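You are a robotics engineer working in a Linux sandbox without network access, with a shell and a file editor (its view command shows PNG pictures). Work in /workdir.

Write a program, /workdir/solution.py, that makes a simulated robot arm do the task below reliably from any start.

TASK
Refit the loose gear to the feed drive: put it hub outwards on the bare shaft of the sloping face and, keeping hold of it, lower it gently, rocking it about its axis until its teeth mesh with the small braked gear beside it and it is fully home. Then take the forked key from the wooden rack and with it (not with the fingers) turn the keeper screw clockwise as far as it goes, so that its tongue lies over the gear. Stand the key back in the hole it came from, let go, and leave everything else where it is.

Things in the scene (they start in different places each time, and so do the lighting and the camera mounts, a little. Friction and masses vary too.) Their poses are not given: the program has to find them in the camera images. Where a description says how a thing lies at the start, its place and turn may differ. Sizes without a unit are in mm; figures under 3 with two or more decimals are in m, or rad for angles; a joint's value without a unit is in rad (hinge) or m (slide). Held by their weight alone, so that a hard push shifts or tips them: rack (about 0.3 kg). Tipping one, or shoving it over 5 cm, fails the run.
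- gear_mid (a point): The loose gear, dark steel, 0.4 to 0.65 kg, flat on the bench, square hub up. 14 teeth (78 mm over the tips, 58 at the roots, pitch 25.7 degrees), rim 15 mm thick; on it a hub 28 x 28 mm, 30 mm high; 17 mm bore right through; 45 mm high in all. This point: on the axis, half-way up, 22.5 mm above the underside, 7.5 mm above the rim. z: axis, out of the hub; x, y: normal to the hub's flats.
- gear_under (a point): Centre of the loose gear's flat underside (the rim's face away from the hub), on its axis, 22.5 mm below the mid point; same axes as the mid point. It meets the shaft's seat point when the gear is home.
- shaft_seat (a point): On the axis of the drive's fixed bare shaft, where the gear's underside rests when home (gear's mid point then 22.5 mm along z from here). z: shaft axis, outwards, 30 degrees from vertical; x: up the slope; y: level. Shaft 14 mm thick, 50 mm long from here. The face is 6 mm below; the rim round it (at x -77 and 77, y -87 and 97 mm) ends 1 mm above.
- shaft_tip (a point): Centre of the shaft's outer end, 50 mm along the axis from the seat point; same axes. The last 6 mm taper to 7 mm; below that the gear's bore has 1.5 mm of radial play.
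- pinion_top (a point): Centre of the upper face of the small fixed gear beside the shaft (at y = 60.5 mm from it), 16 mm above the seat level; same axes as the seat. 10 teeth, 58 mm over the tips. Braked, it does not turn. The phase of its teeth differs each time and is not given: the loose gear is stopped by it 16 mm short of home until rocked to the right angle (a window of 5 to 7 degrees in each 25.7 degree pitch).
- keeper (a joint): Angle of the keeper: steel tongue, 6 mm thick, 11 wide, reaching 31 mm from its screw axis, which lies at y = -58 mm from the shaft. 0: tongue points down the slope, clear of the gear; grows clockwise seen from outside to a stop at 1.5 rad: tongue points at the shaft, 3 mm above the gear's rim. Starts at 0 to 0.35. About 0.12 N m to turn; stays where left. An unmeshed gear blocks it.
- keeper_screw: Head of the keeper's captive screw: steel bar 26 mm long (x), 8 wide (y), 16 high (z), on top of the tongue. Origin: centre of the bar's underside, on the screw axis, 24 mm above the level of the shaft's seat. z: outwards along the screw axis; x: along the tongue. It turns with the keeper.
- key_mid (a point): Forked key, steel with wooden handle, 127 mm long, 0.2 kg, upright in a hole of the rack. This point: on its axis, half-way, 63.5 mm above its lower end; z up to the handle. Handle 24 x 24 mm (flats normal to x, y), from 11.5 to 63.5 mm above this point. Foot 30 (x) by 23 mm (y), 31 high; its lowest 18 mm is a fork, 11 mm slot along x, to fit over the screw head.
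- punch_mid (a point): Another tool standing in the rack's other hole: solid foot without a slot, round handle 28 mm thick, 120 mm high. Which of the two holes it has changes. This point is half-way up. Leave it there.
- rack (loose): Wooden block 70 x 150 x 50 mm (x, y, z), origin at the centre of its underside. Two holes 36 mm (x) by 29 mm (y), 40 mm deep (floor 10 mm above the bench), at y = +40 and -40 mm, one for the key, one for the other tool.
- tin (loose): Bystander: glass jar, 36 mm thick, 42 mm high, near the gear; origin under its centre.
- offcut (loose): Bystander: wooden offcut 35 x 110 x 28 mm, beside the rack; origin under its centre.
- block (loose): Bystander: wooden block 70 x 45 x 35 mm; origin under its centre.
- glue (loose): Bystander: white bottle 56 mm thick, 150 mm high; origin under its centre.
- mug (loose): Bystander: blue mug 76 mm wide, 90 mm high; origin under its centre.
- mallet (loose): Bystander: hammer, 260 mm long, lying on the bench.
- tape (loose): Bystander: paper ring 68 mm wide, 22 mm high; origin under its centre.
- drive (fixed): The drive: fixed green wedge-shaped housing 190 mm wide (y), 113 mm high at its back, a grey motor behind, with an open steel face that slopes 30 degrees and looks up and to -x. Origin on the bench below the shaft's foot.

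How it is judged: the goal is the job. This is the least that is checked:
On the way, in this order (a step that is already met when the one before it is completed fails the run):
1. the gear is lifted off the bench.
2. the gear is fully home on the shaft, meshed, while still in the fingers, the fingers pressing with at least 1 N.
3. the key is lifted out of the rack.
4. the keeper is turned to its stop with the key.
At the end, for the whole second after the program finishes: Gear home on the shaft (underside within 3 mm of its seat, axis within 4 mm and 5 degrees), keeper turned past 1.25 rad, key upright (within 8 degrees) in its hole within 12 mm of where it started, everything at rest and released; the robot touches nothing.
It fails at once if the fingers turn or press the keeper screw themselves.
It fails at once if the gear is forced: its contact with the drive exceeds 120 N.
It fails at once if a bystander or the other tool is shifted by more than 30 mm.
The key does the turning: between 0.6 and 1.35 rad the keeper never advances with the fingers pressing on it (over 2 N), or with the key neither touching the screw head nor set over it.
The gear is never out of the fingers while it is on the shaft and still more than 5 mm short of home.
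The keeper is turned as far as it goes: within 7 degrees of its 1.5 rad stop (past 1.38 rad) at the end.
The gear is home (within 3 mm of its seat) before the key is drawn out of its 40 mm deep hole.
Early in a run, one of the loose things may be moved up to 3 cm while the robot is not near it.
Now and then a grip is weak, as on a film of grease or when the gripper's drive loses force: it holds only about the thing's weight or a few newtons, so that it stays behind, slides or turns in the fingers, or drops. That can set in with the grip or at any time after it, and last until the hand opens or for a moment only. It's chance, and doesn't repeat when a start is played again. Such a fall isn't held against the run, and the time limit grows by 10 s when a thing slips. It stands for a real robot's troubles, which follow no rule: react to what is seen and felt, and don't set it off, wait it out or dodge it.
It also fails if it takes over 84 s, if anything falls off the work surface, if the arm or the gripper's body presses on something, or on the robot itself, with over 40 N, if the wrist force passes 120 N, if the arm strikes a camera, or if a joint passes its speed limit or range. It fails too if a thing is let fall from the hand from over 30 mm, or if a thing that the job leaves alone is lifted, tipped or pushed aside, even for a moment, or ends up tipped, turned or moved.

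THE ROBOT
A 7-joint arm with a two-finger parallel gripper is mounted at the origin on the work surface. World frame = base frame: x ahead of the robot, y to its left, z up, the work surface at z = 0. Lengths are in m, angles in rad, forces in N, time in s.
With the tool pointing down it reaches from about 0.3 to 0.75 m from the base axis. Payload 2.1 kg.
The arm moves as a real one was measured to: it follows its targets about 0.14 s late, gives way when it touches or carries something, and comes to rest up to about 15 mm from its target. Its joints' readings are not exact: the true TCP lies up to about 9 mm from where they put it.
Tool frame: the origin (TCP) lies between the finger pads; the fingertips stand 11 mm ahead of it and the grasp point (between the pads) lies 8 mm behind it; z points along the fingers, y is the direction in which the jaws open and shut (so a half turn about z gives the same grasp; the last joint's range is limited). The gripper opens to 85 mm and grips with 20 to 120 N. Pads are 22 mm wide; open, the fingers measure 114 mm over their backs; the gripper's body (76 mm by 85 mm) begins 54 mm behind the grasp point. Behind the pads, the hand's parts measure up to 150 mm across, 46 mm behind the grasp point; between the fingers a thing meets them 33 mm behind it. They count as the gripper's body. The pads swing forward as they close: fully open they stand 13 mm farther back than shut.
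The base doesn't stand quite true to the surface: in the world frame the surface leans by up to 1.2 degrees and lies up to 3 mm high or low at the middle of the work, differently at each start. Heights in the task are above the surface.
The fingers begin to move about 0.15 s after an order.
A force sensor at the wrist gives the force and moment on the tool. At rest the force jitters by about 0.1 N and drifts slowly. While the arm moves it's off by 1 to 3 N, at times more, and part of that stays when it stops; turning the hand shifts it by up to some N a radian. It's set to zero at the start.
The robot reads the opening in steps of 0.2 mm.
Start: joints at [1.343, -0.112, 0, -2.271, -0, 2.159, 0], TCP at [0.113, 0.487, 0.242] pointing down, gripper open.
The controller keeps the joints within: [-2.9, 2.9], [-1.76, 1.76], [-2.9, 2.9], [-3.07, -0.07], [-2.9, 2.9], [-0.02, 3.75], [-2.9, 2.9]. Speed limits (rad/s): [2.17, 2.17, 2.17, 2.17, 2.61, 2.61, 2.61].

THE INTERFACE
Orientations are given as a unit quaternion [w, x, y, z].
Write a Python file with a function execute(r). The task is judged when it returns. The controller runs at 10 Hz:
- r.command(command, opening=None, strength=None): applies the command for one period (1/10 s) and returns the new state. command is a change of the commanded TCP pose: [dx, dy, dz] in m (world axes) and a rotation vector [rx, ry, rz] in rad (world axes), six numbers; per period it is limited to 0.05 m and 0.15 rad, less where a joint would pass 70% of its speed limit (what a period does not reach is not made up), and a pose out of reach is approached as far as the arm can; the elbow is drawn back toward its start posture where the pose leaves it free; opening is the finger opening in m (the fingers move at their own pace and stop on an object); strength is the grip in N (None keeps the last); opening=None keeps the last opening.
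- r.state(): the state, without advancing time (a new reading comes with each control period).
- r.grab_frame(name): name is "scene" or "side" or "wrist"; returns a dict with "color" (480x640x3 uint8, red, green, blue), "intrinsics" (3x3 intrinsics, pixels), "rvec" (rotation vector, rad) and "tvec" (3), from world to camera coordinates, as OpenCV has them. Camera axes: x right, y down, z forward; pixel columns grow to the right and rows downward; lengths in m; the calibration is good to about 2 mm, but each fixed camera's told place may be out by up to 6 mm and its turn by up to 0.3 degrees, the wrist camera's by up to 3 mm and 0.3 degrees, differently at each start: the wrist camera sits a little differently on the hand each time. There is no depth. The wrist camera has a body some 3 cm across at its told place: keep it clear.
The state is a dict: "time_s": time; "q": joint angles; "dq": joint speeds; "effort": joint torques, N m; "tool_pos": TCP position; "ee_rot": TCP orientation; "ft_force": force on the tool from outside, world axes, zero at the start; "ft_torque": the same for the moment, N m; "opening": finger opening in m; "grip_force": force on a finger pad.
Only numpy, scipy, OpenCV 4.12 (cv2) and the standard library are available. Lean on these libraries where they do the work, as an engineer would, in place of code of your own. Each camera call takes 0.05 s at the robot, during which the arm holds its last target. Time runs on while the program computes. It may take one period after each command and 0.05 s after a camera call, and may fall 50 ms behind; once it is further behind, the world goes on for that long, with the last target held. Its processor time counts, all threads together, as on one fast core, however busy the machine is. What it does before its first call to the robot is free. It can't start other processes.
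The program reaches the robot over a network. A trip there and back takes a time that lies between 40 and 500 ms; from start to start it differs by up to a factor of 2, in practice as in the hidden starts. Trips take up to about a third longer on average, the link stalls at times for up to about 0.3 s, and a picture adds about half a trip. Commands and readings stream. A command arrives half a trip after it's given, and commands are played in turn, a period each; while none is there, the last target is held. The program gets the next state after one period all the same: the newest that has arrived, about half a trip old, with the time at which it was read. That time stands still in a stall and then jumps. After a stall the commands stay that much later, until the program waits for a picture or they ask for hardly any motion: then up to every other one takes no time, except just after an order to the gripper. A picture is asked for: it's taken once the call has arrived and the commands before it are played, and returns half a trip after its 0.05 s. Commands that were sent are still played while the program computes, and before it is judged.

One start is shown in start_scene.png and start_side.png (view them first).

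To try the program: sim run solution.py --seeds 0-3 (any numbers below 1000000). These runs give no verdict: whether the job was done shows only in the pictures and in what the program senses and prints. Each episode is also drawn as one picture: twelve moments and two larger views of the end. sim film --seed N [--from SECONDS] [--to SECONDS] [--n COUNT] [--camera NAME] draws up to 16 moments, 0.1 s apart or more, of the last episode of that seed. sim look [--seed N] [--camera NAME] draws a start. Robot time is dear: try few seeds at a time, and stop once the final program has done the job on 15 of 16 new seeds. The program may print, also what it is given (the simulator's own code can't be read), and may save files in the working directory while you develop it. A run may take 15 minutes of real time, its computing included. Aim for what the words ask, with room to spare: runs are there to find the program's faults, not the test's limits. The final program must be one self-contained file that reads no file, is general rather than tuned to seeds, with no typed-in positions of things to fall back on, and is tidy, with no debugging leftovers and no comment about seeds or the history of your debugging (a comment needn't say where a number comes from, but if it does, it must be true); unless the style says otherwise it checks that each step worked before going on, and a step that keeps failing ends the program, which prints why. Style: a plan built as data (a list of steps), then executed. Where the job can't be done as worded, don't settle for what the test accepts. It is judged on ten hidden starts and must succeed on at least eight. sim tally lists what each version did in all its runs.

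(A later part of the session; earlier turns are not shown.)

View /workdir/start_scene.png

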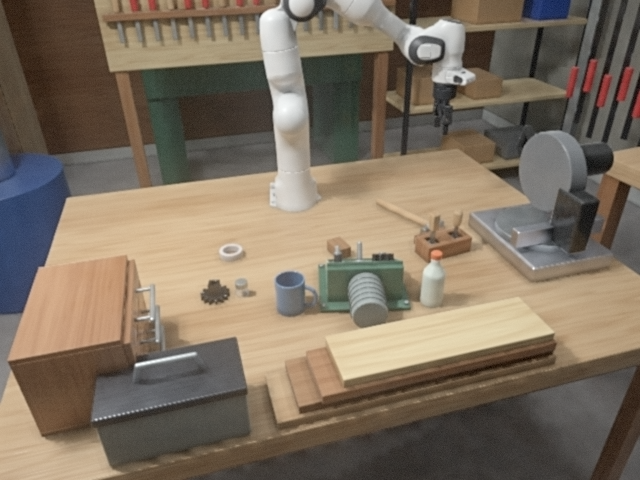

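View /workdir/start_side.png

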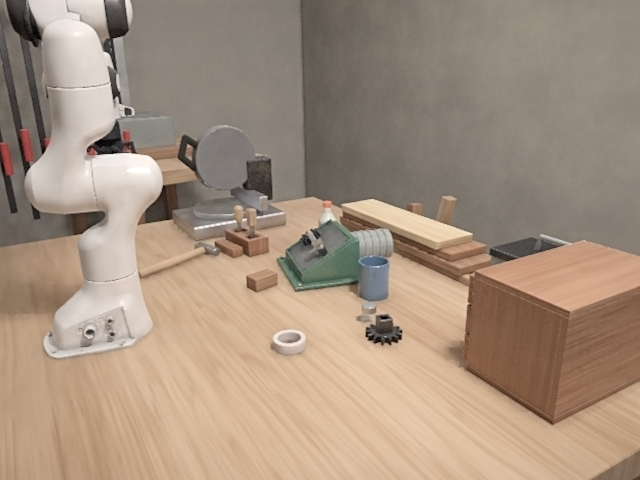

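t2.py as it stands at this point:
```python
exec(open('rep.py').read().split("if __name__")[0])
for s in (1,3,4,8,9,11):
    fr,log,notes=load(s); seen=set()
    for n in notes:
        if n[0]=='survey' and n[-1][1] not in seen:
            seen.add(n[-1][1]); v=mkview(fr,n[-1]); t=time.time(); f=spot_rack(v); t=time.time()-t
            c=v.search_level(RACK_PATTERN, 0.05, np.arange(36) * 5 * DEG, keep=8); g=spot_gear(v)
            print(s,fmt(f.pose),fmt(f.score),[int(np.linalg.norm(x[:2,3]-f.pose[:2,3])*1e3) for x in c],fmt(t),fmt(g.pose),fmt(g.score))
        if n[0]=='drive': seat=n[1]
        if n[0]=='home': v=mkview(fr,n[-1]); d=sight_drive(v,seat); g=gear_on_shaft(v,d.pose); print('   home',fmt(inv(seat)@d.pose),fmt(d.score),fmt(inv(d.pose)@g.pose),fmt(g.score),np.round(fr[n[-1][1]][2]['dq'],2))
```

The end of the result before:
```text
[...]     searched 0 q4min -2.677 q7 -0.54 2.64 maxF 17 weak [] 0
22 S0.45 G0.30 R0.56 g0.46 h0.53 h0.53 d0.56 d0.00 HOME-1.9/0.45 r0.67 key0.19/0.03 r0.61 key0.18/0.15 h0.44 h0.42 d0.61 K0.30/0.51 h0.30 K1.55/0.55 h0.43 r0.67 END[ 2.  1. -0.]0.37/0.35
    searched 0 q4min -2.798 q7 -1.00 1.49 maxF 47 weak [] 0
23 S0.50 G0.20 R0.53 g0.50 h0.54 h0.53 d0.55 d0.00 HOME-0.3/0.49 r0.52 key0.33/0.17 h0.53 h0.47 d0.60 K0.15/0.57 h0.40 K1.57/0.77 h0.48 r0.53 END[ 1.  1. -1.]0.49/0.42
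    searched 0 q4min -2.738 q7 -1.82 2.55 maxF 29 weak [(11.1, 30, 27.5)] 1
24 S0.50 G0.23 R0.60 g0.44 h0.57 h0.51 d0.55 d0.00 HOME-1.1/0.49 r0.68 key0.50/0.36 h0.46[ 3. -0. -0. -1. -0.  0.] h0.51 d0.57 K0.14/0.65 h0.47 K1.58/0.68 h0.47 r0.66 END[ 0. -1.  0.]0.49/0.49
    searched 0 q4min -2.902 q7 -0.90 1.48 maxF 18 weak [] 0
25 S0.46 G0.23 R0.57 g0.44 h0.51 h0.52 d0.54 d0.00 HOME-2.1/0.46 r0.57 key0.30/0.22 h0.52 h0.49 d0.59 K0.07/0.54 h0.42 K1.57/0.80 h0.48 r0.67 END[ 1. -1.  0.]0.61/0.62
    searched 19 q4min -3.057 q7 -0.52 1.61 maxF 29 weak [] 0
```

```bash
cd /workdir; cat > t2.py <<'E'
exec(open('rep.py').read().split("if __name__")[0])
for s in (8,11,20,22,23,25):
    fr,log,notes=load(s); print('seed',s)
    for c,k,st in log:
        if np.linalg.norm(st['ft_force'])>15: print('  %.1f'%st['time_s'],st['tool_pos']*1e3,fmt(st),np.round(st['ft_torque'],1))
E
python3 t2.py; python3 rep.py 11 full | awk '$2>31 && $2<39' | cut -c1-170;  python3 rep.py 25 full | awk '$2>34 && $2<39' | cut -c1-170
```

```text
seed 8
  10.3 [436.88 299.89  30.45] F[-6.  -3.6 23. ] q[ 0.61  0.36 -0.01 -2.28  0.05  2.63  1.37] o27.0 g61 [-0.9  1.6  0.1]
  19.7 [473.04  52.68 107.27] F[-13.5  -2.    8. ] q[ 0.56  0.06 -0.67 -2.81 -0.75  3.45  0.4 ] o26.3 g103 [-1.   3.3 -0.1]
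  19.8 [472.94  52.6  107.18] F[-12.9  -2.6   9.3] q[ 0.53  0.06 -0.64 -2.81 -0.75  3.45  0.39] o26.3 g103 [-1.   2.9 -0.1]
  36.3 [441.17 -12.47 183.34] F[-15.7   0.1  16.7] q[ 0.14 -0.38 -0.09 -2.93  0.7   3.07 -0.64] o23.1 g100 [0.5 2.8 0.6]
seed 11
  18.2 [446.04 114.63 108.89] F[-29.2  -0.   27.3] q[-1.11 -0.29  1.54 -2.89  0.08  3.34  0.69] o26.3 g106 [-0.5  4.6 -0.7]
  18.3 [445.96 114.93 108.85] F[-33.4  -3.2  34.5] q[-1.13 -0.29  1.56 -2.9   0.08  3.36  0.7 ] o26.3 g107 [-1.6  4.5 -1.3]
  18.4 [445.69 114.96 108.68] F[-42.7  -4.2  47.6] q[-1.15 -0.3   1.58 -2.91  0.08  3.39  0.7 ] o26.3 g109 [-2.1  5.  -1.7]
  18.5 [445.42 114.94 108.62] F[-43.1  -3.3  48. ] q[-1.17 -0.3   1.6  -2.91  0.08  3.41  0.71] o26.3 g110 [-1.9  4.9 -1.6]
  18.5 [445.34 114.92 108.63] F[-40.9  -3.   45.1] q[-1.17 -0.3   1.6  -2.91  0.07  3.41  0.71] o26.3 g109 [-1.7  4.7 -1.4]
  18.5 [445.34 114.92 108.63] F[-40.9  -3.   45.1] q[-1.17 -0.3   1.6  -2.91  0.07  3.41  0.71] o26.3 g109 [-1.7  4.7 -1.4]
  34.4 [384.88  71.36 200.8 ] F[-11.7   1.5  11.5] q[ 0.38 -0.65 -0.32 -3.03 -1.04  2.81  1.56] o23.1 g100 [ 0.2  2.2 -0.1]
  37.3 [386.59  65.26 183.07] F[-20.9  -2.5  18.9] q[ 0.42 -0.58 -0.39 -3.   -1.16  2.81  1.54] o23.1 g102 [-1.1  4.1 -1.2]
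  37.4 [386.67  65.12 183.14] F[-21.3  -1.7  17.8] q[ 0.42 -0.58 -0.39 -3.   -1.16  2.81  1.54] o23.1 g102 [-0.8  4.3 -1.1]
  37.5 [386.79  64.99 183.25] F[-20.3  -1.9  16.1] q[ 0.42 -0.58 -0.39 -3.   -1.17  2.81  1.54] o23.1 g102 [-0.9  4.1 -1. ]
  37.6 [387.12  64.62 183.54] F[-15.9  -1.2  12.9] q[ 0.42 -0.58 -0.39 -3.   -1.17  2.82  1.55] o23.1 g101 [-0.7  3.6 -0.8]
  37.7 [387.25  64.47 183.66] F[-14.5  -1.3  11.3] q[ 0.42 -0.58 -0.39 -3.   -1.17  2.82  1.55] o23.1 g101 [-0.6  3.3 -0.7]
  37.8 [387.25  64.47 183.66] F[-14.3  -1.1  11. ] q[ 0.42 -0.58 -0.39 -3.   -1.17  2.82  1.55] o23.1 g101 [-0.6  3.2 -0.7]
seed 20
  9.4 [386.68 363.43  27.7 ] F[-1.7 -2.5 15.4] q[ 0.72  0.37  0.03 -2.29 -0.04  2.65  0.78] o26.3 g103 [-0.7  0.8  0. ]
  18.6 [513.61 -91.6  113.09] F[-25.4   3.4  25.5] q[ 1.93 -0.19 -2.07 -2.73  0.33  3.38 -0.61] o26.3 g105 [0.8 4.2 0.5]
  18.7 [513.61 -91.49 113.16] F[-24.4   2.6  25. ] q[ 1.95 -0.19 -2.09 -2.73  0.35  3.39 -0.63] o26.3 g105 [0.7 4.1 0.5]
  18.8 [513.5  -91.22 113.22] F[-19.4   1.3  19.3] q[ 1.97 -0.19 -2.1  -2.73  0.38  3.4  -0.65] o26.3 g105 [0.3 3.6 0.1]
  18.9 [513.4  -91.28 113.23] F[-14.7   2.8  15.9] q[ 1.97 -0.19 -2.1  -2.73  0.38  3.4  -0.65] o26.3 g104 [0.7 2.8 0.4]
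  35.8 [ 468.7 -149.8  195.2] F[-10.6   0.1  11.7] q[ 0.05 -0.26 -0.32 -2.77  0.71  3.04 -0.71] o23.1 g100 [0.2 2.5 0.1]
seed 22
  20.9 [ 505.55 -106.19  108.23] F[-26.3   3.7  24. ] q[ 1.75 -0.22 -1.92 -2.69  0.54  3.27 -0.81] o26.3 g106 [1.3 4.2 0.9]
  21.0 [ 505.76 -106.1   108.37] F[-32.9   5.1  33.4] q[ 1.77 -0.21 -1.93 -2.69  0.54  3.28 -0.8 ] o26.3 g107 [2.  4.7 1.3]
  21.1 [ 505.79 -105.94  108.53] F[-26.1   3.7  24.7] q[ 1.78 -0.21 -1.94 -2.69  0.53  3.28 -0.79] o26.3 g106 [1.5 4.2 1. ]
  21.2 [ 505.87 -105.9   108.67] F[-22.8   3.9  20.3] q[ 1.79 -0.21 -1.95 -2.69  0.53  3.28 -0.79] o26.3 g105 [1.4 4.  0.9]
  21.3 [ 505.91 -105.84  108.71] F[-21.8   2.9  18.9] q[ 1.79 -0.2  -1.95 -2.69  0.52  3.28 -0.78] o26.3 g105 [1.2 4.  0.8]
seed 23
  10.5 [ 441.01 -267.25   33.39] F[-8.7  4.6 26.9] q[-0.45  0.32 -0.09 -2.35  0.06  2.68 -1.82] o32.9 g14 [ 0.9  2.3 -0.1]
seed 25
  10.4 [ 352.62 -328.55   32.49] F[-1.6  2.3 16.2] q[-0.61  0.26 -0.13 -2.45  0.07  2.71  0.8 ] o27.0 g67 [ 0.8  0.7 -0.1]
  36.6 [407.61 -60.93 206.3 ] F[-11.8   1.9  12.6] q[ 0.   -0.59 -0.29 -3.03 -0.45  2.98  0.33] o23.1 g100 [0.3 2.5 0. ]
  36.7 [408.21 -61.3  206.6 ] F[-11.6   2.   12.7] q[-0.   -0.58 -0.29 -3.03 -0.46  2.98  0.33] o23.1 g100 [0.4 2.5 0. ]
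  38.2 [410.23 -64.05 189.37] F[-20.4   1.   20.5] q[-0.01 -0.51 -0.29 -3.02 -0.48  3.03  0.38] o23.1 g103 [-0.2  3.6 -0.3]
  40.0 [410.93 -65.65 190.2 ] F[-15.4  -0.6  11.8] q[-0.11 -0.5  -0.08 -3.03 -0.05  3.02  1.28] o23.1 g101 [-0.2  3.6 -0.2]
  40.1 [410.76 -65.67 190.07] F[-18.1   0.   14.4] q[-0.12 -0.5  -0.06 -3.03 -0.02  3.02  1.35] o23.1 g102 [-0.1  4.  -0.2]
  40.2 [410.6  -65.66 189.96] F[-20.3   0.8  16.4] q[-0.12 -0.5  -0.05 -3.03  0.02  3.02  1.41] o23.1 g102 [-0.1  4.3 -0.2]
  40.3 [410.44 -65.6  189.88] F[-20.4  -0.3  16.3] q[-0.13 -0.5  -0.04 -3.03  0.04  3.02  1.46] o23.1 g102 [-0.   4.3 -0.2]
  40.4 [410.32 -65.56 189.82] F[-19.8   0.7  16.4] q[-0.13 -0.5  -0.03 -3.03  0.05  3.02  1.49] o23.1 g102 [ 0.   4.3 -0.2]
  40.5 [410.24 -65.55 189.78] F[-20.2   0.1  15.7] q[-0.13 -0.5  -0.03 -3.03  0.06  3.02  1.51] o23.1 g102 [ 0.   4.2 -0.1]
  40.6 [410.2  -65.55 189.75] F[-20.    0.9  16.2] q[-0.13 -0.5  -0.02 -3.03  0.07  3.02  1.52] o23.1 g102 [ 0.   4.2 -0.1]
  40.7 [410.15 -65.55 189.73] F[-20.1   0.4  16.4] q[-0.13 -0.5  -0.02 -3.03  0.07  3.02  1.54] o23.1 g102 [ 0.   4.3 -0.1]
  40.8 [410.11 -65.54 189.71] F[-20.5   0.8  15.9] q[-0.13 -0.5  -0.02 -3.03  0.08  3.02  1.54] o23.1 g102 [ 0.1  4.3 -0.1]
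  40.9 [410.07 -65.53 189.69] F[-20.3   0.8  16. ] q[-0.14 -0.5  -0.02 -3.03  0.08  3.02  1.55] o23.1 g102 [ 0.1  4.3 -0.1]
  41.0 [410.04 -65.51 189.67] F[-20.4   0.6  16.4] q[-0.14 -0.5  -0.01 -3.03  0.09  3.02  1.56] o23.1 g102 [ 0.1  4.3 -0.1]
  41.1 [410.01 -65.49 189.66] F[-20.2   0.7  16.2] q[-0.14 -0.5  -0.01 -3.03  0.09  3.02  1.57] o23.1 g102 [ 0.1  4.3 -0.1]
  41.2 [409.98 -65.46 189.63] F[-20.3   0.4  16. ] q[-0.14 -0.5  -0.01 -3.03  0.1   3.02  1.58] o23.1 g102 [ 0.   4.3 -0. ]
  41.3 [409.94 -65.42 189.61] F[-20.4   0.6  16.4] q[-0.14 -0.5  -0.01 -3.03  0.1   3.02  1.59] o23.1 g102 [-0.1  4.3  0.1]
  41.4 [409.93 -65.39 189.61] F[-20.3   0.4  16.5] q[-0.14 -0.5  -0.01 -3.03  0.11  3.02  1.59] o23.1 g102 [-0.1  4.3  0.1]
  41.5 [409.91 -65.36 189.6 ] F[-20.3   0.2  16.2] q[-0.14 -0.5  -0.   -3.03  0.11  3.02  1.6 ] o23.1 g102 [-0.2  4.3  0.2]
  41.6 [409.89 -65.34 189.59] F[-20.6  -0.2  16.2] q[-0.14 -0.5  -0.   -3.03  0.11  3.02  1.6 ] o23.1 g102 [-0.3  4.3  0.3]
  41.7 [409.87 -65.33 189.58] F[-20.4   0.2  16.3] q[-0.14 -0.5   0.   -3.03  0.12  3.02  1.61] o23.1 g102 [-0.3  4.3  0.4]
lower 32.925 [6.9 0.7 38.0 -0.2 -0.8 1.5] 0.034 0 F[-0.2  0.5 -2.3] q[ 0.38 -0.78 -0.26 -3.06 -0.87  2.69  1.4 ] o22.8 g98
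lower 33.025 [4.5 1.3 37.7 -0.0 -0.6 1.0] 0.031 0 F[-0.9  0.1 -1.7] q[ 0.41 -0.79 -0.28 -3.06 -0.89  2.68  1.42] o22.8 g98
lower 33.117 [2.3 2.3 37.1 0.3 -0.2 0.7] 0.029 0 F[-1.1  0.6 -1.5] q[ 0.42 -0.79 -0.3  -3.06 -0.9   2.68  1.43] o22.8 g98
lower 33.217 [1.7 0.9 35.7 0.4 0.1 0.5] 0.026 0 F[-0.8  0.4 -1.9] q[ 0.43 -0.79 -0.32 -3.06 -0.9   2.68  1.43] o22.8 g98
lower 33.317 [1.8 -0.7 34.3 0.1 0.1 0.4] 0.024 0 F[-0.5  0.5 -1.8] q[ 0.43 -0.78 -0.32 -3.06 -0.91  2.68  1.44] o22.8 g98
lower 33.417 [1.9 -1.8 32.4 -0.2 0.1 0.3] 0.021 0 F[-0.2  0.2 -2. ] q[ 0.43 -0.77 -0.32 -3.05 -0.92  2.68  1.45] o22.8 g98
lower 33.508 [1.4 -1.5 30.3 -0.3 0.1 0.3] 0.019 0 F[-0.2  0.3 -1.9] q[ 0.43 -0.76 -0.32 -3.05 -0.93  2.69  1.46] o22.8 g98
lower 33.617 [0.2 0.0 27.6 -0.3 0.2 0.3] 0.016 0 F[-0.6 -0.  -1.6] q[ 0.43 -0.74 -0.32 -3.05 -0.94  2.7   1.48] o22.8 g98
lower 33.717 [-1.2 1.7 25.1 -0.2 0.3 0.3] 0.014 0 F[-1.   0.2 -1.7] q[ 0.43 -0.72 -0.32 -3.04 -0.95  2.72  1.49] o22.8 g98
lower 33.825 [-2.1 3.0 22.2 -0.1 0.3 0.3] 0.011 0 F[-0.7  0.2 -1.7] q[ 0.42 -0.7  -0.32 -3.04 -0.97  2.73  1.5 ] o22.8 g98
lower 33.917 [-2.2 3.1 19.8 -0.1 0.3 0.3] 0.009 0 F[-0.4  0.2 -1.5] q[ 0.42 -0.69 -0.32 -3.04 -0.98  2.74  1.51] o22.8 g98
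lower 34.017 [-1.7 2.4 17.1 -0.0 0.3 0.2] 0.006 0 F[-0.5 -0.2 -1.6] q[ 0.41 -0.67 -0.32 -3.03 -0.99  2.76  1.52] o22.8 g98
lower 34.125 [-0.0 3.7 15.5 0.3 0.1 0.1] 0.004 0 F[-4.4  0.3  3.7] q[ 0.4  -0.66 -0.32 -3.03 -1.01  2.78  1.53] o22.8 g99
lower 34.217 [1.9 5.6 15.6 0.6 -0.2 0.0] 0.002 0 F[-8.9  0.9  7.9] q[ 0.4  -0.66 -0.32 -3.03 -1.02  2.79  1.54] o23.1 g100
lower 34.325 [3.3 7.6 15.6 1.0 -0.5 -0.0] 0.007 1 F[-9.7  1.3  9.5] q[ 0.39 -0.66 -0.32 -3.03 -1.03  2.8   1.55] o23.1 g100
lower 34.425 [4.3 8.9 15.7 1.3 -0.7 -0.1] 0.007 2 F[-11.7   1.5  11.5] q[ 0.38 -0.65 -0.32 -3.03 -1.04  2.81  1.56] o23.1 g100
lower 34.525 [4.5 9.0 15.7 1.3 -0.7 -0.1] 0.007 3 F[-8.7  2.2  7.5] q[ 0.38 -0.65 -0.32 -3.03 -1.04  2.81  1.56] o23.1 g100
lower 34.608 [4.4 9.0 15.8 1.3 -0.7 0.3] 0.007 4 F[-5.8  1.4  4.9] q[ 0.38 -0.65 -0.32 -3.03 -1.04  2.81  1.55] o22.8 g99
lower 34.717 [4.4 9.0 15.9 1.2 -0.7 1.1] 0.007 5 F[-4.3  1.9  3.2] q[ 0.39 -0.65 -0.32 -3.03 -1.04  2.8   1.54] o22.8 g99
lower 34.725 [4.3 9.0 15.8 1.2 -0.7 1.1] 0.007 6 F[-4.   2.   3.1] q[ 0.39 -0.65 -0.32 -3.03 -1.04  2.8   1.54] o22.8 g99
lower 34.725 [4.3 9.0 15.8 1.2 -0.7 1.1] 0.007 7 F[-4.   2.   3.1] q[ 0.39 -0.65 -0.32 -3.03 -1.04  2.8   1.54] o22.8 g99
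lower 35.025 [5.2 6.4 15.8 0.7 -0.8 2.0] 0.007 8 F[-3.6  1.7  3.7] q[ 0.39 -0.66 -0.32 -3.03 -1.04  2.79  1.52] o22.8 g99
lower 35.125 [5.3 5.9 15.8 0.7 -0.8 2.0] 0.007 9 F[-4.2  2.6  4.8] q[ 0.39 -0.66 -0.32 -3.03 -1.04  2.79  1.52] o22.8 g99
lower 35.225 [5.9 4.6 15.8 0.8 -0.9 2.0] 0.007 10 F[-4.5  2.7  4.9] q[ 0.39 -0.66 -0.33 -3.03 -1.05  2.79  1.52] o22.8 g99
lower 35.325 [6.3 3.0 15.8 0.9 -0.8 1.1] 0.007 11 F[-4.2  0.9  4. ] q[ 0.39 -0.67 -0.33 -3.03 -1.05  2.79  1.53] o22.8 g99
lower 35.425 [6.7 2.4 15.7 0.9 -0.7 -0.3] 0.007 12 F[-6.7  0.6  6.2] q[ 0.39 -0.67 -0.34 -3.03 -1.05  2.79  1.55] o23.1 g99
lower 35.525 [6.9 2.5 15.8 0.9 -0.7 -1.6] 0.007 13 F[-5.7  0.5  5.4] q[ 0.39 -0.67 -0.34 -3.03 -1.05  2.79  1.57] o22.8 g99
lower 35.625 [7.3 2.7 15.8 0.9 -0.7 -2.9] 0.007 14 F[-7.6  0.3  6.8] q[ 0.39 -0.66 -0.34 -3.03 -1.05  2.79  1.6 ] o23.1 g99
lower 35.725 [7.4 3.4 15.8 0.8 -0.7 -3.9] 0.007 15 F[-6.1  0.2  5.9] q[ 0.39 -0.66 -0.34 -3.03 -1.05  2.79  1.62] o23.1 g99
lower 35.825 [7.6 4.3 15.8 0.8 -0.8 -4.1] 0.007 16 F[-6.7  0.3  6.8] q[ 0.39 -0.66 -0.33 -3.02 -1.05  2.79  1.62] o23.1 g99
lower 35.925 [7.5 4.3 15.8 0.8 -0.8 -3.9] 0.007 17 F[-5.5  0.9  5.7] q[ 0.39 -0.66 -0.33 -3.02 -1.05  2.79  1.62] o22.8 g99
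lower 36.025 [7.5 4.0 15.8 0.8 -0.9 -2.5] 0.007 18 F[-4.7  1.9  5.3] q[ 0.39 -0.66 -0.33 -3.03 -1.06  2.79  1.6 ] o22.8 g99
lower 36.125 [8.0 2.5 15.8 0.8 -1.1 -0.6] 0.007 19 F[-4.7  1.3  4.9] q[ 0.39 -0.67 -0.34 -3.03 -1.07  2.79  1.58] o22.8 g99
lower 36.217 [8.1 0.4 15.8 0.9 -1.1 1.5] 0.007 20 F[-3.9  0.7  4.2] q[ 0.4  -0.67 -0.36 -3.03 -1.08  2.79  1.54] o22.8 g99
lower 36.317 [6.8 -3.5 14.1 0.6 -0.7 3.7] 0.005 21 F[ 1.7  1.8 -1.4] q[ 0.4  -0.67 -0.38 -3.03 -1.09  2.78  1.49] o22.8 g98
lower 36.425 [3.1 -2.2 12.9 0.5 -0.2 5.7] 0.004 22 F[-0.3 -0.  -2.1] q[ 0.42 -0.67 -0.39 -3.03 -1.09  2.77  1.46] o22.8 g98
lower 36.525 [-0.4 -1.4 11.3 -0.0 0.1 6.6] 0.001 22 F[-1.  -1.1 -2.2] q[ 0.44 -0.66 -0.39 -3.03 -1.09  2.76  1.46] o22.8 g98
lower 36.625 [-1.3 -1.3 9.5 -0.5 0.3 6.3] -0.001 22 F[-1.5 -2.2 -1.9] q[ 0.45 -0.64 -0.39 -3.02 -1.08  2.75  1.48] o22.8 g98
lower 36.708 [-1.4 -1.2 8.0 -0.6 0.4 4.8] -0.004 22 F[-1.  -2.  -1.5] q[ 0.45 -0.63 -0.39 -3.01 -1.08  2.76  1.51] o22.8 g98
lower 36.817 [-1.8 -0.9 7.3 -0.6 0.4 1.9] -0.006 22 F[-0.5 -0.9 -2.3] q[ 0.45 -0.63 -0.38 -3.01 -1.09  2.76  1.56] o22.8 g98
lower 36.917 [0.8 -1.2 7.2 -0.4 -0.1 3.0] -0.007 22 F[-0.9 -0.4 -2.6] q[ 0.44 -0.63 -0.38 -3.01 -1.11  2.77  1.55] o22.8 g98
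lower 37.017 [1.6 -2.1 5.8 -0.2 -0.3 4.5] -0.008 22 F[-0.7 -0.4 -2.2] q[ 0.43 -0.62 -0.39 -3.01 -1.13  2.78  1.54] o22.8 g98
lower 37.125 [-0.3 -1.8 3.3 -0.2 -0.2 5.2] -0.010 22 F[-0.7 -0.1 -2. ] q[ 0.43 -0.61 -0.39 -3.01 -1.14  2.79  1.54] o22.8 g98
lower 37.225 [-1.8 -1.9 0.4 -0.2 0.0 5.9] -0.010 22 F[-0.8  0.1 -1.8] q[ 0.43 -0.59 -0.39 -3.01 -1.15  2.8   1.54] o22.8 g98
lower 37.317 [-1.1 -1.4 -0.9 -0.2 0.0 6.1] -0.010 22 F[-20.9  -2.5  18.9] q[ 0.42 -0.58 -0.39 -3.   -1.16  2.81  1.54] o23.1 g102
lower 37.425 [-0.9 -1.5 -0.9 -0.2 -0.0 6.2] -0.010 22 F[-21.3  -1.7  17.8] q[ 0.42 -0.58 -0.39 -3.   -1.16  2.81  1.54] o23.1 g102
turn 37.625 [0.2 -1.4 -0.8 -0.1 -0.2 6.2] 0 0.030 F[-15.9  -1.2  12.9] q[ 0.42 -0.58 -0.39 -3.   -1.17  2.82  1.55] o23.1 g101
turn 37.717 [0.5 -1.4 -0.8 -0.0 -0.2 6.1] 0 0.038 F[-14.5  -1.3  11.3] q[ 0.42 -0.58 -0.39 -3.   -1.17  2.82  1.55] o23.1 g101
turn 37.825 [0.5 -1.4 -0.8 -0.0 -0.2 6.1] 0 0.072 F[-14.3  -1.1  11. ] q[ 0.42 -0.58 -0.39 -3.   -1.17  2.82  1.55] o23.1 g101
turn 37.925 [0.8 -1.4 -0.5 0.0 -0.2 3.4] 0 0.098 F[-0.8 -0.1 -1. ] q[ 0.42 -0.58 -0.39 -3.   -1.17  2.82  1.59] o22.8 g98
turn 38.025 [1.4 -1.9 -0.4 -0.1 -0.4 0.2] 0 0.112 F[-1.3  0.9 -2.2] q[ 0.42 -0.58 -0.38 -3.   -1.17  2.82  1.65] o22.8 g98
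turn 38.125 [2.7 -2.9 -0.2 -0.2 -0.6 -2.7] 0 0.097 F[-0.5  0.2 -2.7] q[ 0.41 -0.58 -0.37 -3.   -1.17  2.82  1.7 ] o22.8 g98
turn 38.225 [4.2 -3.0 0.3 -0.2 -0.9 -5.9] 0 0.101 F[-0.8  0.9 -2.5] q[ 0.39 -0.58 -0.36 -3.   -1.17  2.82  1.76] o22.8 g98
turn 38.317 [4.8 -3.2 0.6 -0.1 -1.1 -9.3] 0 0.220 F[ 0.7  1.3 -3.2] q[ 0.38 -0.58 -0.35 -3.01 -1.17  2.82  1.82] o22.8 g98
turn 38.425 [4.9 -3.6 0.9 -0.1 -1.2 -13.9] 0 0.220 F[ 0.4 -0.2 -3.7] q[ 0.37 -0.58 -0.34 -3.01 -1.17  2.83  1.9 ] o22.8 g98
turn 38.525 [5.0 -4.0 1.2 -0.0 -1.3 -18.8] 0 0.220 F[ 0.5  1.  -2.8] q[ 0.36 -0.58 -0.32 -3.01 -1.16  2.84  1.98] o22.8 g98
turn 38.617 [5.1 -4.5 1.4 0.0 -1.4 -23.8] 0 0.207 F[ 0.9  0.9 -3.3] q[ 0.34 -0.58 -0.31 -3.01 -1.14  2.84  2.06] o22.8 g98
turn 38.725 [5.1 -5.2 1.7 0.1 -1.5 -29.9] 0 0.220 F[-0.2 -0.4 -3.7] q[ 0.33 -0.58 -0.29 -3.02 -1.13  2.85  2.15] o22.8 g98
turn 38.825 [5.0 -5.7 1.9 0.1 -1.5 -35.8] 0 0.188 F[-0.2  1.3 -3.1] q[ 0.31 -0.58 -0.27 -3.02 -1.11  2.86  2.25] o22.8 g98
turn 38.925 [4.7 -6.3 2.0 0.2 -1.5 -41.6] 0 0.200 F[ 0.9  0.7 -3.8] q[ 0.29 -0.58 -0.25 -3.02 -1.1   2.86  2.34] o22.8 g98
lower 34.900 [2.0 -1.5 38.1 -0.3 -0.1 -0.7] 0.034 0 F[-0.2  0.2 -1.4] q[ 0.01 -0.73 -0.29 -3.04 -0.43  2.83  0.33] o23.1 g98
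lower 35.000 [1.9 -1.5 37.9 -0.3 -0.1 -0.7] 0.031 0 F[-0.3 -0.1 -1.5] q[ 0.01 -0.73 -0.29 -3.05 -0.43  2.83  0.33] o23.1 g98
lower 35.108 [1.8 -1.4 37.4 -0.2 -0.2 -0.6] 0.029 0 F[-0.3 -0.1 -1.3] q[ 0.01 -0.73 -0.29 -3.05 -0.43  2.83  0.33] o23.1 g98
lower 35.208 [2.1 -1.0 36.3 -0.2 -0.3 -0.5] 0.026 0 F[-0.6  0.1 -1.6] q[ 0.01 -0.72 -0.29 -3.05 -0.43  2.84  0.33] o23.1 g98
lower 35.300 [2.0 -0.5 34.5 -0.1 -0.3 -0.5] 0.024 0 F[-0.2 -0.4 -2. ] q[ 0.01 -0.71 -0.29 -3.05 -0.43  2.85  0.33] o23.1 g98
lower 35.408 [1.4 0.2 31.7 -0.0 -0.3 -0.4] 0.021 0 F[-0.1  0.8 -1.4] q[ 0.01 -0.7  -0.29 -3.05 -0.44  2.86  0.33] o23.1 g98
lower 35.508 [0.5 0.8 28.8 0.1 -0.2 -0.3] 0.019 0 F[-0.   0.6 -1.4] q[ 0.01 -0.68 -0.29 -3.05 -0.44  2.88  0.33] o23.1 g98
lower 35.608 [0.0 1.2 26.1 0.1 -0.1 -0.2] 0.016 0 F[-0.6 -0.1 -1.5] q[ 0.01 -0.67 -0.29 -3.05 -0.44  2.89  0.33] o23.1 g98
lower 35.692 [0.0 1.4 24.0 0.1 -0.0 -0.1] 0.014 0 F[-0.6 -0.1 -1.1] q[ 0.01 -0.66 -0.29 -3.04 -0.44  2.9   0.33] o23.1 g98
lower 35.808 [0.3 1.8 21.1 0.2 -0.0 0.0] 0.011 0 F[ 0.6  0.4 -1.8] q[ 0.01 -0.64 -0.29 -3.04 -0.44  2.91  0.33] o23.1 g98
lower 35.900 [0.5 2.1 18.8 0.2 -0.0 0.1] 0.009 0 F[-0.2  0.3 -1.6] q[ 0.01 -0.63 -0.29 -3.04 -0.44  2.92  0.33] o23.1 g98
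lower 36.008 [0.6 2.6 16.0 0.2 0.0 0.2] 0.006 0 F[-0.  -0.1 -1.8] q[ 0.01 -0.61 -0.29 -3.04 -0.44  2.93  0.33] o23.1 g98
lower 36.033 [0.6 2.7 15.3 0.3 0.0 0.3] 0.004 0 F[-0.  -0.  -1.8] q[ 0.01 -0.61 -0.29 -3.04 -0.44  2.94  0.33] o23.1 g98
lower 36.033 [0.6 2.7 15.3 0.3 0.0 0.3] 0.001 0 F[-0.  -0.  -1.8] q[ 0.01 -0.61 -0.29 -3.04 -0.44  2.94  0.33] o23.1 g98
lower 36.283 [5.1 2.7 13.9 0.3 -0.5 0.4] -0.000 0 F[-6.3  0.8  5.1] q[ 0.01 -0.59 -0.29 -3.03 -0.45  2.96  0.33] o23.1 g99
lower 36.408 [6.1 2.5 13.9 0.3 -0.7 0.5] -0.000 0 F[-8.8  1.1  7.7] q[ 0.01 -0.59 -0.29 -3.03 -0.45  2.96  0.33] o23.1 g99
lower 36.492 [7.2 2.3 13.8 0.4 -0.9 0.5] 0.005 1 F[-10.    1.3  10.2] q[ 0.   -0.59 -0.29 -3.03 -0.45  2.97  0.33] o23.1 g99
lower 36.608 [9.0 1.9 13.8 0.4 -1.2 0.5] 0.005 2 F[-11.8   1.9  12.6] q[ 0.   -0.59 -0.29 -3.03 -0.45  2.98  0.33] o23.1 g100
lower 36.708 [10.0 1.7 13.7 0.4 -1.4 0.5] 0.005 3 F[-11.6   2.   12.7] q[-0.   -0.58 -0.29 -3.03 -0.46  2.98  0.33] o23.1 g100
lower 36.808 [10.1 1.6 13.8 0.4 -1.4 0.5] 0.005 4 F[-9.   1.6 10.2] q[-0.   -0.58 -0.29 -3.03 -0.46  2.98  0.33] o23.1 g100
lower 36.908 [9.7 1.6 14.0 0.3 -1.4 0.7] 0.005 5 F[-4.1  0.6  6. ] q[-0.   -0.59 -0.29 -3.03 -0.46  2.98  0.33] o23.1 g99
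lower 37.008 [9.6 1.8 14.0 0.3 -1.4 0.9] 0.005 6 F[-4.2 -0.5  5.8] q[-0.   -0.59 -0.29 -3.03 -0.46  2.98  0.33] o23.1 g99
lower 37.108 [9.6 1.6 13.9 0.3 -1.4 1.1] 0.005 7 F[-3.7  2.4  6.3] q[-0.   -0.59 -0.29 -3.03 -0.47  2.98  0.33] o23.1 g99
lower 37.208 [8.2 -0.4 13.5 0.2 -1.2 1.1] 0.004 8 F[ 0.7  0.5 -1.6] q[-0.   -0.59 -0.3  -3.03 -0.47  2.98  0.33] o23.1 g98
lower 37.308 [4.1 -2.9 12.1 0.2 -0.8 0.9] 0.003 9 F[ 0.9  5.3 -0.5] q[ 0.   -0.59 -0.31 -3.04 -0.47  2.97  0.33] o22.8 g98
lower 37.392 [2.6 -2.4 11.6 0.3 -0.7 0.8] 0.003 10 F[-0.1  1.9 -0.9] q[ 0.   -0.59 -0.31 -3.04 -0.47  2.97  0.33] o22.8 g98
lower 37.508 [1.2 -2.3 11.0 0.3 -0.5 -0.0] 0.002 11 F[-0.4  0.7 -1.2] q[ 0.   -0.58 -0.31 -3.04 -0.47  2.97  0.34] o22.8 g98
lower 37.592 [0.3 -2.1 9.7 0.3 -0.4 -1.0] -0.000 11 F[ 0.   0.1 -1.3] q[ 0.   -0.58 -0.31 -3.04 -0.47  2.98  0.36] o22.8 g98
lower 37.708 [-1.4 0.1 6.7 0.2 -0.3 -2.4] -0.003 11 F[-0.1  0.1 -1. ] q[-0.   -0.56 -0.3  -3.04 -0.47  2.99  0.4 ] o22.8 g98
lower 37.808 [-3.0 0.4 4.5 -0.1 -0.0 -3.5] -0.005 11 F[-0.5 -1.1 -1.3] q[-0.01 -0.55 -0.28 -3.04 -0.47  2.99  0.42] o22.8 g98
lower 37.908 [-2.7 0.2 3.0 -0.2 0.1 -3.1] -0.008 11 F[-0.7  0.9 -1.5] q[-0.01 -0.54 -0.28 -3.03 -0.47  3.    0.42] o22.8 g98
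lower 37.975 [-1.2 -0.9 2.1 -0.2 -0.0 -2.1] -0.010 11 F[ 0.2  0.2 -1.7] q[-0.01 -0.54 -0.28 -3.03 -0.47  3.    0.4 ] o22.8 g98
lower 37.975 [-1.2 -0.9 2.1 -0.2 -0.0 -2.1] -0.010 11 F[ 0.2  0.2 -1.7] q[-0.01 -0.54 -0.28 -3.03 -0.47  3.    0.4 ] o22.8 g98
lower 38.208 [1.8 -2.0 -2.5 -0.0 -0.2 -1.6] -0.010 11 F[-20.4   1.   20.5] q[-0.01 -0.51 -0.29 -3.02 -0.48  3.03  0.38] o23.1 g103
lower 38.308 [4.4 -1.8 -2.3 0.0 -0.5 -1.5] -0.010 11 F[-10.1   0.3   9.6] q[-0.01 -0.5  -0.29 -3.02 -0.48  3.03  0.38] o22.8 g100
turn 38.508 [5.3 -1.8 -2.2 0.0 -0.6 -1.5] 0 -0.010 F[-8.1  0.4  7.6] q[-0.01 -0.5  -0.29 -3.02 -0.48  3.04  0.38] o22.8 g100
turn 38.600 [5.3 -1.8 -2.2 0.0 -0.6 -1.4] 0 -0.008 F[-8.1  0.4  7.5] q[-0.01 -0.5  -0.29 -3.02 -0.48  3.04  0.38] o22.8 g100
turn 38.708 [5.2 -1.8 -2.2 0.0 -0.6 -1.4] 0 -0.013 F[-7.   0.3  6.6] q[-0.01 -0.5  -0.29 -3.02 -0.48  3.04  0.38] o22.8 g100
turn 38.800 [4.4 -1.8 -2.1 0.0 -0.5 -1.6] 0 0.003 F[-2.  -0.3  0.2] q[-0.01 -0.5  -0.29 -3.02 -0.48  3.04  0.39] o22.8 g99
turn 38.908 [4.2 -1.7 -2.1 0.0 -0.5 -3.4] 0 0.005 F[-1.7  0.2  1.2] q[-0.01 -0.5  -0.29 -3.02 -0.48  3.04  0.42] o22.8 g99
```

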